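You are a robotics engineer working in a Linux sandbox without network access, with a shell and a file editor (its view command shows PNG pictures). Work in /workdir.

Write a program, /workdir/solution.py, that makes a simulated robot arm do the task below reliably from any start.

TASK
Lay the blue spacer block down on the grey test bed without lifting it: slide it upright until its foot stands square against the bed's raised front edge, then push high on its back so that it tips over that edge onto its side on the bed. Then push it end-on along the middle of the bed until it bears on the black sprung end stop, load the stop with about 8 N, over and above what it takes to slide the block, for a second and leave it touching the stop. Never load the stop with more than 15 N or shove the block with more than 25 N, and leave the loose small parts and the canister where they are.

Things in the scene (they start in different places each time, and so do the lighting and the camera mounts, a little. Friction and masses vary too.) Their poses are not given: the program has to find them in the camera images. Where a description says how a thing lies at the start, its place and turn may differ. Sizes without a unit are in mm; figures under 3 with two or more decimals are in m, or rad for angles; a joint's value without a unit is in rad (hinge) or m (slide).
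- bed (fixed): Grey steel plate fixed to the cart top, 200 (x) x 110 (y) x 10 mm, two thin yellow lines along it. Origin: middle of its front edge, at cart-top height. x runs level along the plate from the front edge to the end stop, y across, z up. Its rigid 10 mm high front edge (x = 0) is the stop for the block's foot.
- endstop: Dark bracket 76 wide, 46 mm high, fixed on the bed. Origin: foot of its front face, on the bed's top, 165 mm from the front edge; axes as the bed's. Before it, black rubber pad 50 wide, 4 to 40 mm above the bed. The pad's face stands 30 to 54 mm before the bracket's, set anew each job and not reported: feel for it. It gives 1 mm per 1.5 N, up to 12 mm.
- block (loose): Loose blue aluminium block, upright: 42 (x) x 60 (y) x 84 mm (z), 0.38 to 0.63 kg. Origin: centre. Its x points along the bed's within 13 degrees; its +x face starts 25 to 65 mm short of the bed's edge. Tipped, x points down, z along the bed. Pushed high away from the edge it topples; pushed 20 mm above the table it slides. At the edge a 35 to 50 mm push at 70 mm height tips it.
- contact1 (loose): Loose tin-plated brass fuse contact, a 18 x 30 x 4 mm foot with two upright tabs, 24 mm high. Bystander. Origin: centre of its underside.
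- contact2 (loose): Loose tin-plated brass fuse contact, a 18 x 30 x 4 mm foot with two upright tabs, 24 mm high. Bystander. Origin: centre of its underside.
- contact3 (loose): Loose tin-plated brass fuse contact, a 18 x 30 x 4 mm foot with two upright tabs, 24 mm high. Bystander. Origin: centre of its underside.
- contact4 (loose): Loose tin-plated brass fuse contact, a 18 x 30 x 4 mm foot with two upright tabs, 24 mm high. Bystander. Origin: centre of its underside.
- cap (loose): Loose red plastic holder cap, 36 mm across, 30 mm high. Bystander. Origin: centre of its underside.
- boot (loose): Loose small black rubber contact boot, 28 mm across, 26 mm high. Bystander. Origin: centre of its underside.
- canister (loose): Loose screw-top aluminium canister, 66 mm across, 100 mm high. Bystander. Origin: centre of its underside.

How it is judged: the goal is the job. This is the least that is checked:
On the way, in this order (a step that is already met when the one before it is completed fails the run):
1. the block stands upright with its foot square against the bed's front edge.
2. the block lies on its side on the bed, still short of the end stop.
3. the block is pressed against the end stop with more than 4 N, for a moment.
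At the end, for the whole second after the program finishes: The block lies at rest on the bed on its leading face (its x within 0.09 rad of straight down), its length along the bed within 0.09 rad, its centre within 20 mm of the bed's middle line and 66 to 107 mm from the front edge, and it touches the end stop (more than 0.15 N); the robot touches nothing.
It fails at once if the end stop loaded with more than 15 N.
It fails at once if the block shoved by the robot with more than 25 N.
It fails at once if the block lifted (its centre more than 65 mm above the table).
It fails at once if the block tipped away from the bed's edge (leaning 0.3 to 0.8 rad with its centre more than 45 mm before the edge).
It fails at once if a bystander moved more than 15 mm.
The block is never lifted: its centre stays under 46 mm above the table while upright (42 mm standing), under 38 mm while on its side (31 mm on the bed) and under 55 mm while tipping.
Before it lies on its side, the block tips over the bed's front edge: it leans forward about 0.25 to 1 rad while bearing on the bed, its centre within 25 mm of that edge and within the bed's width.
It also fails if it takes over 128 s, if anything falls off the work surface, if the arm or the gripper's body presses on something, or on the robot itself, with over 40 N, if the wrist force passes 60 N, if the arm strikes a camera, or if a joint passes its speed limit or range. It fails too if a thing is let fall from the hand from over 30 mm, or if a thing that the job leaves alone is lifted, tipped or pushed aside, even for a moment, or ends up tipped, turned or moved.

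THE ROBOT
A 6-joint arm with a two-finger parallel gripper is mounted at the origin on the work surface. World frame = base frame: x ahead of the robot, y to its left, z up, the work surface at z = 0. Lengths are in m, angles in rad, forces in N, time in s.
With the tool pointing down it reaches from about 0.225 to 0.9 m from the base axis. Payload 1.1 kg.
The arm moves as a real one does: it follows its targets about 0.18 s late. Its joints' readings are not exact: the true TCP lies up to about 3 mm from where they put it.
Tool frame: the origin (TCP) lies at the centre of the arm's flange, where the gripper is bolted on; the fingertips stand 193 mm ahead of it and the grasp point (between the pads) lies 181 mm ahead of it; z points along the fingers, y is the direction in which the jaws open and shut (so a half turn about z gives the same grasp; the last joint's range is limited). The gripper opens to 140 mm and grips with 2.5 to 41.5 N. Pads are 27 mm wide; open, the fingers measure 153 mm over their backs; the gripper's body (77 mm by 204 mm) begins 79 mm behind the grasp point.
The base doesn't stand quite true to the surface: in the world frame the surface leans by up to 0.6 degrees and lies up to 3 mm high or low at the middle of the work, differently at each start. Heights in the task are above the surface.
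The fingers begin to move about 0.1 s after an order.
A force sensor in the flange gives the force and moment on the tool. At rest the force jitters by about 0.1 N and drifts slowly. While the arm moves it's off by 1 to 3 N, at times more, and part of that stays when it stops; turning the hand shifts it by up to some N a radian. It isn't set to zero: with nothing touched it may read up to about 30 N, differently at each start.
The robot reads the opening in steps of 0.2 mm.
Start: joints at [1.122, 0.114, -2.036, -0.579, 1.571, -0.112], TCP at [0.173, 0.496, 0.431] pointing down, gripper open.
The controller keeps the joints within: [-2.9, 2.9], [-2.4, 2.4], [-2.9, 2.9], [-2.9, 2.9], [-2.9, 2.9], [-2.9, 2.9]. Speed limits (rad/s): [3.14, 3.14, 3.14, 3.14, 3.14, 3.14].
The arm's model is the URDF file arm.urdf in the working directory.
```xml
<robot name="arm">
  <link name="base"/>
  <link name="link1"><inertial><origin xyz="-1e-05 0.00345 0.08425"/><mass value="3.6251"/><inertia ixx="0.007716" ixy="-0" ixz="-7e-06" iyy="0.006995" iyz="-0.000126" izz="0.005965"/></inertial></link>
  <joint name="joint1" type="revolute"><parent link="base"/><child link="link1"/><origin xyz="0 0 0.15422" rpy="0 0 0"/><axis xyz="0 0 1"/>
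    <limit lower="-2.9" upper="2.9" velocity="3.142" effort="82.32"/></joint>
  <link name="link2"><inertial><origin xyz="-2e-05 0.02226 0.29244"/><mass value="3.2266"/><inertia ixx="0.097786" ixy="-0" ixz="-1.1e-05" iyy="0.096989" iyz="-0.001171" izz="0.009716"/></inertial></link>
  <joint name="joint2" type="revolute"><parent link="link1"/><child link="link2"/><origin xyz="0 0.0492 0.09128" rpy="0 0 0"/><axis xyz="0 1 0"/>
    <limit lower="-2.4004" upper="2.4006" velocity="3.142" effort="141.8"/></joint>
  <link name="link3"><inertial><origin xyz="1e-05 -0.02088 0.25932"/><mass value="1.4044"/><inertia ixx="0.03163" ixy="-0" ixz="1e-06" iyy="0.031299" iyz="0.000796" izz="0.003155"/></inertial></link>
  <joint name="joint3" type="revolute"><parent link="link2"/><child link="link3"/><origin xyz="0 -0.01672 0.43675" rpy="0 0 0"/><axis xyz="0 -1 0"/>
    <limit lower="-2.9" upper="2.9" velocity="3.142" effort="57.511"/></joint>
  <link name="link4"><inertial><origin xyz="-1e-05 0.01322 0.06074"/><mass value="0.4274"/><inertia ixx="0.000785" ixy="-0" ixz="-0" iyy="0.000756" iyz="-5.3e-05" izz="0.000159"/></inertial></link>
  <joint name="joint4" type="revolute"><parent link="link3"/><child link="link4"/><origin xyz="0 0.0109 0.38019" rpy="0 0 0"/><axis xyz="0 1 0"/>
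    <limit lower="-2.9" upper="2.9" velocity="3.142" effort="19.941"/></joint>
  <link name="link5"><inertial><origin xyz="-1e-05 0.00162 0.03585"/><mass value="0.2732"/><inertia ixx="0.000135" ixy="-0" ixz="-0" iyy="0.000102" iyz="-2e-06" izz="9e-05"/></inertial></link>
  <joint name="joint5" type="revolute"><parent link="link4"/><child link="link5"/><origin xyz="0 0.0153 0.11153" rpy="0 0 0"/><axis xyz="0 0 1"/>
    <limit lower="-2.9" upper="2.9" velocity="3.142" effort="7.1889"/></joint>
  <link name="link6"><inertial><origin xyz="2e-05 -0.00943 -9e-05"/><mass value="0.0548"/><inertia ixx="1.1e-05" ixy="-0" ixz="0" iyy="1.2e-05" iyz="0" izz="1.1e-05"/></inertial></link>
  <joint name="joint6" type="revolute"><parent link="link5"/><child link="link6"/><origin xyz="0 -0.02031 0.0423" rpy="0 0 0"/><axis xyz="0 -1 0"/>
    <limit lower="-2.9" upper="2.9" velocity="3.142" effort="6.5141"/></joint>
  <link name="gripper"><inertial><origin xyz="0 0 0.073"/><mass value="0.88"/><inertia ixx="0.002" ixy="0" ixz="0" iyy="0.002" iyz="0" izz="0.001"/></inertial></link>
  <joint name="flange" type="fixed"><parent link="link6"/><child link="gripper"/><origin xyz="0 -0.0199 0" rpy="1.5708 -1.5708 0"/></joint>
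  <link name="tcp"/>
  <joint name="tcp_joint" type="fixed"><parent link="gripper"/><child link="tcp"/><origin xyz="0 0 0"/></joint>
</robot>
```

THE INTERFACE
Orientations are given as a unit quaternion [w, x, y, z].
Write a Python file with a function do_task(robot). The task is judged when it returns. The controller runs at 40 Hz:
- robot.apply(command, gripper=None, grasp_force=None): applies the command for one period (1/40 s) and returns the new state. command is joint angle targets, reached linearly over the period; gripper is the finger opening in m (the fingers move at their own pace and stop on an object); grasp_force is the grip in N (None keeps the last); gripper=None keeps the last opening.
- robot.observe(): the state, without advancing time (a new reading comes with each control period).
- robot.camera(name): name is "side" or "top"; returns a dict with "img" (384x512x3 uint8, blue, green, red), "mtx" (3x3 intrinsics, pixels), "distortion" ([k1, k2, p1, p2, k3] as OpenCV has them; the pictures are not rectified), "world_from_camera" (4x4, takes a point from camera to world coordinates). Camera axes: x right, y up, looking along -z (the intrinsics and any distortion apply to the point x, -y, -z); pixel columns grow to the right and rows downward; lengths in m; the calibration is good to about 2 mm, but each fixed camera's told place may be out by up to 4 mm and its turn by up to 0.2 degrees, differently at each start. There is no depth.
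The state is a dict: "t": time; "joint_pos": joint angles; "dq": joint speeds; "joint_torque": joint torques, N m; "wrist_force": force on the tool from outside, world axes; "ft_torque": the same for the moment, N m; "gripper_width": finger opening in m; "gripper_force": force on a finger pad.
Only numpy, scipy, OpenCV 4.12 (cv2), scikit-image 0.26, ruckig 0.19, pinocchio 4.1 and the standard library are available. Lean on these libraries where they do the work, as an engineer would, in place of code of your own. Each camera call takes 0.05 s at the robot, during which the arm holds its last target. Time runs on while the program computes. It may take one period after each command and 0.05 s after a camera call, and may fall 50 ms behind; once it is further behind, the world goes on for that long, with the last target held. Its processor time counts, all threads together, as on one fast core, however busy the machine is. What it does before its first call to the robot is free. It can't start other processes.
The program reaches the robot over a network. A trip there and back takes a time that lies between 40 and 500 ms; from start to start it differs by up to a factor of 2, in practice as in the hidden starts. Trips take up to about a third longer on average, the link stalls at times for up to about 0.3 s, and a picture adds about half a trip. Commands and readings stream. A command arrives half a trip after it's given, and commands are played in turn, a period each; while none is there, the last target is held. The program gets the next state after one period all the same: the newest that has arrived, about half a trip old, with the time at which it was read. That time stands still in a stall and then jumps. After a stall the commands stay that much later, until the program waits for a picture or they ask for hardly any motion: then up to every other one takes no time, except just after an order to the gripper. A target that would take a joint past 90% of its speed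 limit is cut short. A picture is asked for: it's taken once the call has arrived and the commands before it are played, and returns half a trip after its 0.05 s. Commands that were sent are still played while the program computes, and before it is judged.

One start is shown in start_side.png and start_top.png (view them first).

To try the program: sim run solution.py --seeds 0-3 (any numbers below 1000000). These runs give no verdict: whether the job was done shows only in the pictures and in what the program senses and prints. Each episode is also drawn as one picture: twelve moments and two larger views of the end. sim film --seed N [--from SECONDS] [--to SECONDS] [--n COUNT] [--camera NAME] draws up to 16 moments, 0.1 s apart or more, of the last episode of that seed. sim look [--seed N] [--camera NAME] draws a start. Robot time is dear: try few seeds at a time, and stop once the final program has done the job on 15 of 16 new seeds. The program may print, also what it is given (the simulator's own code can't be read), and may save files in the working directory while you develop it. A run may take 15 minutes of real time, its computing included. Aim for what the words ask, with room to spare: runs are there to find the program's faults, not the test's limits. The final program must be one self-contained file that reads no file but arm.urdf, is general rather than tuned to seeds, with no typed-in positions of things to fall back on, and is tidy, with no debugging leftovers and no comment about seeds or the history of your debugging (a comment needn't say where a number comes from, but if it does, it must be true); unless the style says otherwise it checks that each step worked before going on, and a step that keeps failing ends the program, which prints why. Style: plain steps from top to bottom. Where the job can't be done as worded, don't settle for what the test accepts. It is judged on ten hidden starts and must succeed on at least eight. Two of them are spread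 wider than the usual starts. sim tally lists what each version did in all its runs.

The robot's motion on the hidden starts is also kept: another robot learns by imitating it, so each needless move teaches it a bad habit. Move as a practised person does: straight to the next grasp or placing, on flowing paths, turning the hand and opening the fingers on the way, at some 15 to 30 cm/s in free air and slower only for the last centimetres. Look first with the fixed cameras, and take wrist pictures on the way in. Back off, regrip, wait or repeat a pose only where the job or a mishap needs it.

View /workdir/start_side.png

View /workdir/start_top.png

```bash
cd /workdir; ls -la; sim --help; sim run --help; sim look --help; sim film --help; nproc
```

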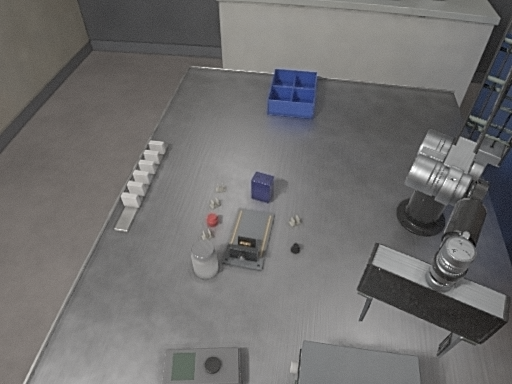

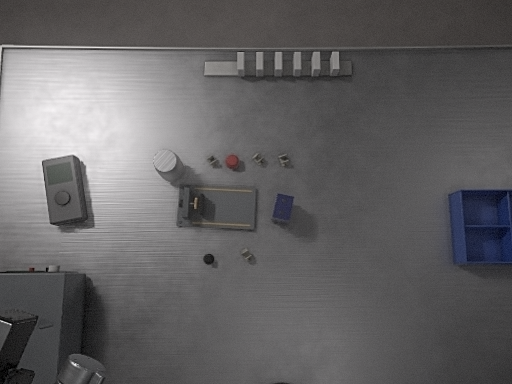

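```text
total 524
drwxr-xr-x  3 agent agent   4096 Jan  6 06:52 .
drwxr-xr-x 23 root  root    4096 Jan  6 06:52 ..
-rw-r--r--  1 agent agent   3027 Jan  1  1970 arm.urdf
drwxr-xr-x  2 agent agent   4096 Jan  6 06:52 pics
-rw-r--r--  1 agent agent 271495 Jan  1  1970 start_side.png
-rw-r--r--  1 agent agent 245512 Jan  1  1970 start_top.png
usage: sim [-h] {run,look,film,tally} ...

positional arguments:
  {run,look,film,tally}

options:
  -h, --help            show this help message and exit
usage: sim run [-h] [--seeds SEEDS] [--film] program

positional arguments:
  program

options:
  -h, --help     show this help message and exit
  --seeds SEEDS
  --film
usage: sim look [-h] [--seed SEED] [--camera CAMERA]

options:
  -h, --help       show this help message and exit
  --seed SEED
  --camera CAMERA
usage: sim film [-h] [--seed SEED] [--from START] [--to STOP] [--n N]
                [--camera CAMERA]

options:
  -h, --help       show this help message and exit
  --seed SEED
  --from START
  --to STOP
  --n N
  --camera CAMERA
4
```

```bash
cd /workdir; for s in 0 1 2 3; do sim look --seed $s; done; ls pics; sim tally; python3 -c "import matplotlib" ; python3 --version
```

```text
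picture: /workdir/pics/look_1.png
picture: /workdir/pics/look_2.png
picture: /workdir/pics/look_3.png
picture: /workdir/pics/look_4.png
look_1.png
look_2.png
look_3.png
look_4.png
no runs yet
Python 3.13.15
Traceback (most recent call last):
  File "<string>", line 1, in <module>
    import matplotlib
ModuleNotFoundError: No module named 'matplotlib'
```

View /workdir/pics/look_1.png

View /workdir/pics/look_2.png

View /workdir/pics/look_3.png

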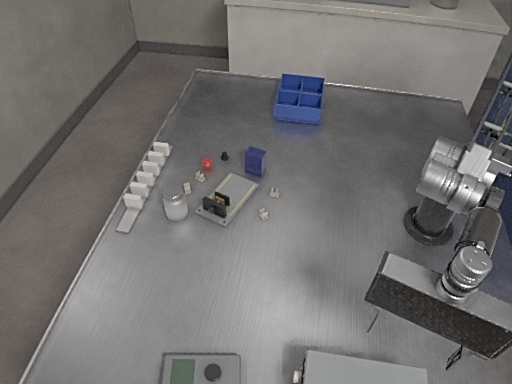

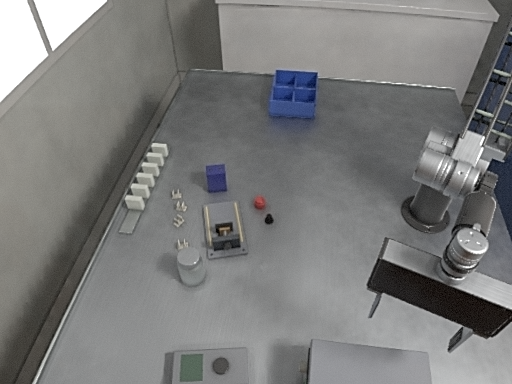

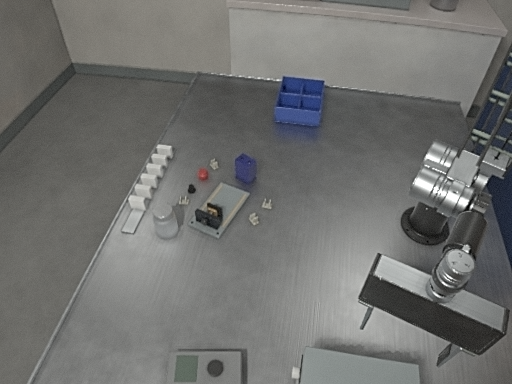

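```bash
cd /workdir; mkdir -p data; cat > cap.py <<'E'
import pickle,time,os,numpy as np
def do_task(robot):
    s0=robot.observe()
    d={'s0':s0}
    for n in ('top','side'):
        d[n]=robot.camera(n); print(n,robot.observe()['t'])
    d['top2']=robot.camera('top')
    print(robot.observe())
    k=len(os.listdir('data'))
    pickle.dump(d,open('data/c_%d_%d.pkl'%(time.time()*1000,os.getpid()),'wb'))
    for n in ('top','side'): print(d[n]['mtx'],d[n]['distortion'],d[n]['world_from_camera'])
E
time sim run cap.py --seeds 0-0; ls data pics
```

```text
seed 0: ran (2.65 s)
  peaks (forces smoothed over 0.04 s; joint_speed as a share of its limit): {'wrist_N': 0.02, 'joint_speed': 0.0}
  printed:
    top 0.325
    side 0.7667
    {'t': 1.2167, 'joint_pos': array([ 1.12200494,  0.11447431, -2.03697628, -0.57776427,  1.57080427,
           -0.11199828]), 'dq': array([-4.13173784e-05,  1.54198142e-04,  7.10845738e-05, -5.17701771e-04,
           -2.65239697e-04, -2.60865045e-04]), 'joint_torque': array([-2.75420861e-03, -1.27634988e+01,  1.01878288e+01, -2.15851631e+00,
            3.19992953e-02, -2.99075987e-02]), 'wrist_force': array([  6.98364562,  13.32105378, -22.24459198]), 'ft_torque': array([ 0.33019916, -0.41225071, -0.14038976]), 'gripper_force': 0.0, 'gripper_width': 0.139689}
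    [[463.85393116   0.         257.8950559 ]
     [  0.         463.85393116 200.31526877]
     [  0.           0.           1.        ]] [0.05398746 0.         0.         0.         0.        ] [[-0.00586503  0.98073724 -0.19524361  0.30836064]
     [-0.99997598 -0.00647305 -0.00247626  0.02535429]
     [-0.00369238  0.1952244   0.98075165  1.17879504]
     [ 0.          0.          0.          1.        ]]
    [[384.93672017   0.         252.26277999]
     [  0.         384.93672017 194.11167359]
     [  0.           0.           1.        ]] [-0.08996942  0.          0.          0.          0.        ] [[-0.98310334  0.14228831 -0.11516018  0.4017852 ]
     [-0.18261706 -0.71905144  0.67053414  0.79547859]
     [ 0.01260308  0.68023456  0.73288615  0.89572756]
     [ 0.          0.          0.          1.        ]]
1 run
data:
c_1799218402868_1106.pkl

pics:
look_1.png
look_2.png
look_3.png
look_4.png

real	0m3.509s
user	0m0.040s
sys	0m0.000s
```

```bash
cd /workdir; rm data/*; cat > cap.py <<'E'
import pickle,time,os,numpy as np
def do_task(robot):
    d={}
    for n in ('top','side'):
        d[n]=robot.camera(n)
    d['s0']=robot.observe()
    f='data/c_%02d.pkl'%len(os.listdir('data'))
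    print(f,d['s0']['t'])
    pickle.dump(d,open(f,'wb'))
E
for s in $(seq 0 19); do sim run cap.py --seeds $s-$s | grep -E "seed|data"; done; ls data; sim tally
```

```text
seed 0: ran (2.2 s)
    data/c_00.pkl 0.7667
seed 1: ran (2.42 s)
    data/c_01.pkl 0.95
seed 2: ran (2.18 s)
    data/c_02.pkl 0.7417
seed 3: ran (2.78 s)
    data/c_03.pkl 1.25
seed 4: ran (2.68 s)
    data/c_04.pkl 1.1667
seed 5: ran (2.37 s)
    data/c_05.pkl 0.9083
seed 6: ran (2.37 s)
    data/c_06.pkl 0.9
seed 7: ran (2.25 s)
    data/c_07.pkl 0.8083
seed 8: ran (2.14 s)
    data/c_08.pkl 0.725
seed 9: ran (2.63 s)
    data/c_09.pkl 1.125
seed 10: ran (2.64 s)
    data/c_10.pkl 1.1417
seed 11: ran (2.65 s)
    data/c_11.pkl 1.15
seed 12: ran (2.12 s)
    data/c_12.pkl 0.7
seed 13: ran (2.27 s)
    data/c_13.pkl 0.825
seed 14: ran (2.63 s)
    data/c_14.pkl 1.125
seed 15: ran (2.33 s)
    data/c_15.pkl 0.875
seed 16: ran (2.19 s)
    data/c_16.pkl 0.7583
seed 17: ran (2.21 s)
    data/c_17.pkl 0.775
seed 18: ran (2.14 s)
    data/c_18.pkl 0.725
seed 19: ran (2.39 s)
    data/c_19.pkl 0.925
c_00.pkl
c_01.pkl
c_02.pkl
c_03.pkl
c_04.pkl
c_05.pkl
c_06.pkl
c_07.pkl
c_08.pkl
c_09.pkl
c_10.pkl
c_11.pkl
c_12.pkl
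c_13.pkl
c_14.pkl
c_15.pkl
c_16.pkl
c_17.pkl
c_18.pkl
c_19.pkl
version 1, cap.py: 1 runs, on seeds 0; peak wrist force 0 N, highest fall 0 mm, largest shift of a thing to be left alone 0 mm
version 2, cap.py: 20 runs, on seeds 0-19; peak wrist force 0 N, highest fall 0 mm, largest shift of a thing to be left alone 0 mm
The program as it stands hasn't run.
```

```bash
cd /workdir; cat > view.py <<'E'
import pickle,numpy as np,cv2,glob
def proj(c,P):
    T=np.linalg.inv(c['world_from_camera']); p=(P@T[:3,:3].T+T[:3,3])*[1,-1,-1]
    x=p[...,:2]/p[...,2:]; r=(x**2).sum(-1,keepdims=True); x=x*(1+c['distortion'][0]*r)
    return x*c['mtx'][0,0]+c['mtx'][:2,2]
for cam in('top','side'):
  ims=[]
  for f in sorted(glob.glob('data/c_*'))[:20]:
    c=pickle.load(open(f,'rb'))[cam]
    u,v=proj(c,np.array([.56,.02,0])).astype(int)
    ims.append(cv2.resize(c['img'][v-80:v+80,u-110:u+110],None,fx=1.8,fy=1.8,interpolation=cv2.INTER_CUBIC))
  cv2.imwrite(f'pics/all_{cam}.png',np.vstack([np.hstack(ims[i:i+4]) for i in range(0,20,4)]))
E
python3 view.py
```

View /workdir/pics/all_top.png

View /workdir/pics/all_side.png

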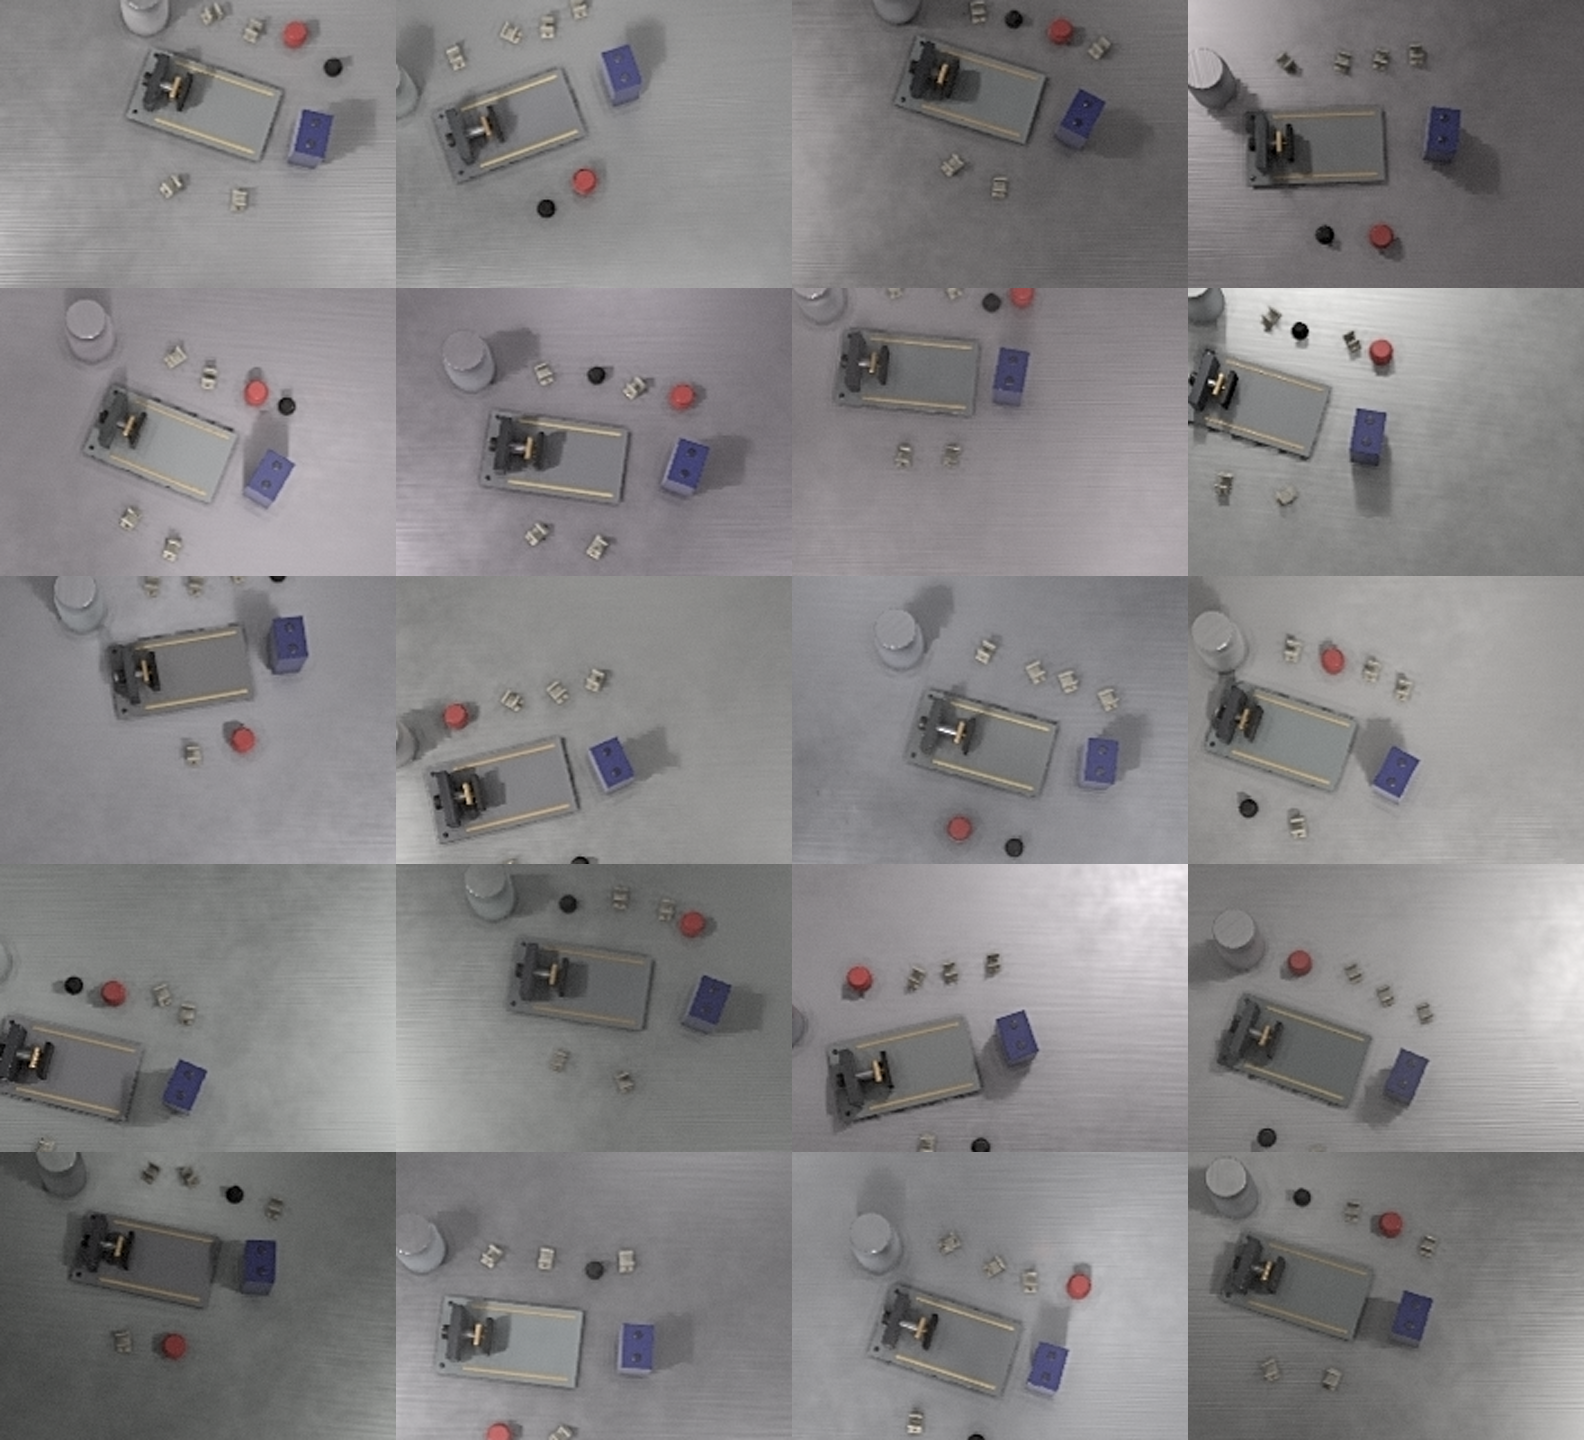

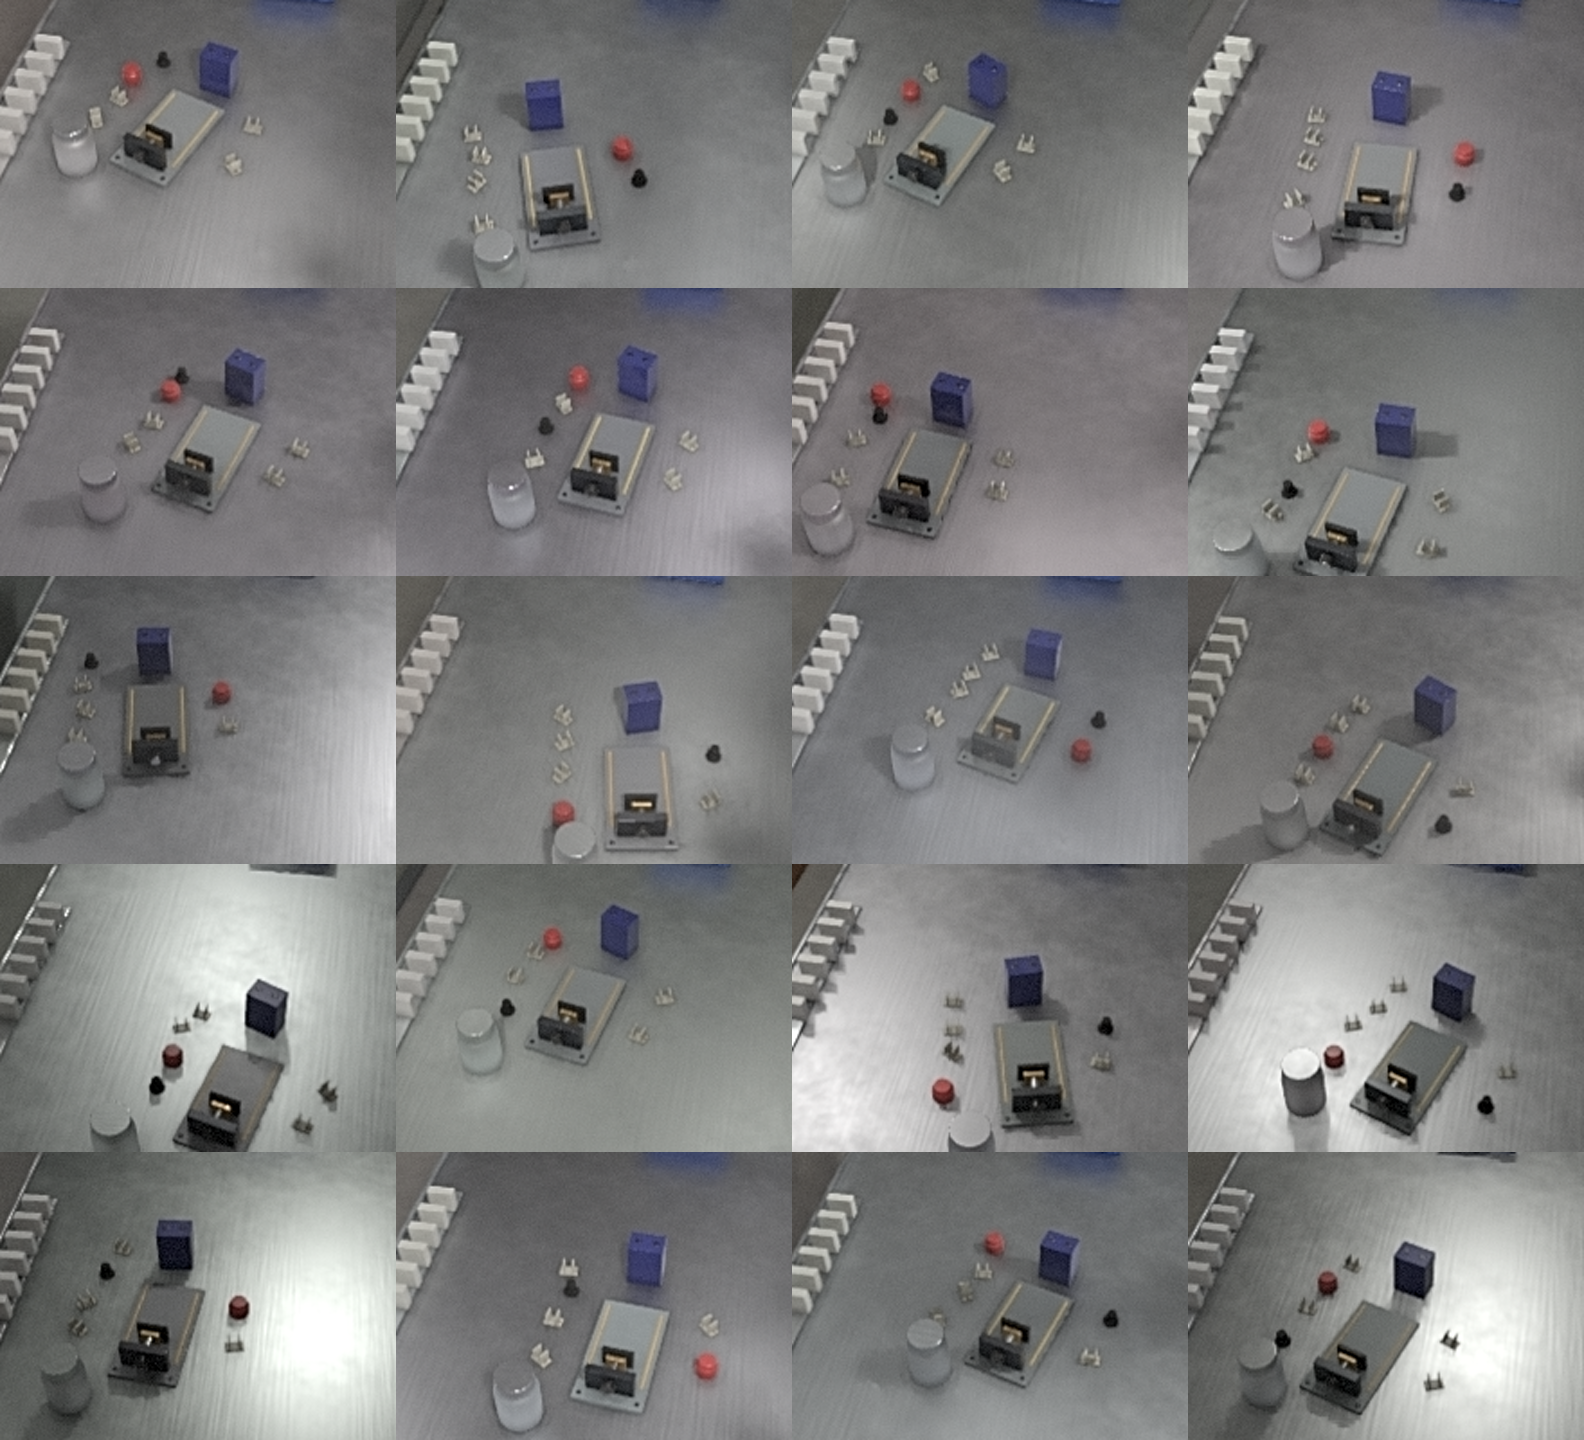

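```bash
cd /workdir; cat > v2.py <<'E'
from view import *
ims=[]
for k in (0,3,7,12,13,16):
  d=pickle.load(open(f'data/c_{k:02d}.pkl','rb'))
  row=[]
  for cam in ('top','side'):
    c=d[cam]
    X,Y=np.meshgrid(np.arange(.78,.38,-.001),np.arange(.27,-.23,-.001),indexing='ij')
    uv=proj(c,np.stack([X,Y,X*0+.01],-1)).astype('f4')
    im=cv2.remap(c['img'],uv[...,0],uv[...,1],cv2.INTER_CUBIC)
    f=im.astype('f4'); 
    yel=(np.minimum(f[...,2],f[...,1])-f[...,0])/(f.sum(-1)/3+10)
    blu=(f[...,0]-np.maximum(f[...,2],f[...,1]))/(f.sum(-1)/3+10)
    row+= [im,np.clip(np.dstack([blu*400,yel*600,yel*600]),0,255).astype('u1')]
  ims.append(np.hstack(row))
cv2.imwrite('pics/rect.png',cv2.resize(np.vstack(ims),None,fx=.75,fy=.75,interpolation=cv2.INTER_AREA))
ims=[cv2.resize(pickle.load(open(f'data/c_{k:02d}.pkl','rb'))['side']['img'][230:384,340:512],None,fx=4,fy=4,interpolation=cv2.INTER_CUBIC) for k in (0,1)]
cv2.imwrite('pics/grip.png',np.hstack(ims))
E
python3 v2.py
```

View /workdir/pics/rect.png

View /workdir/pics/grip.png

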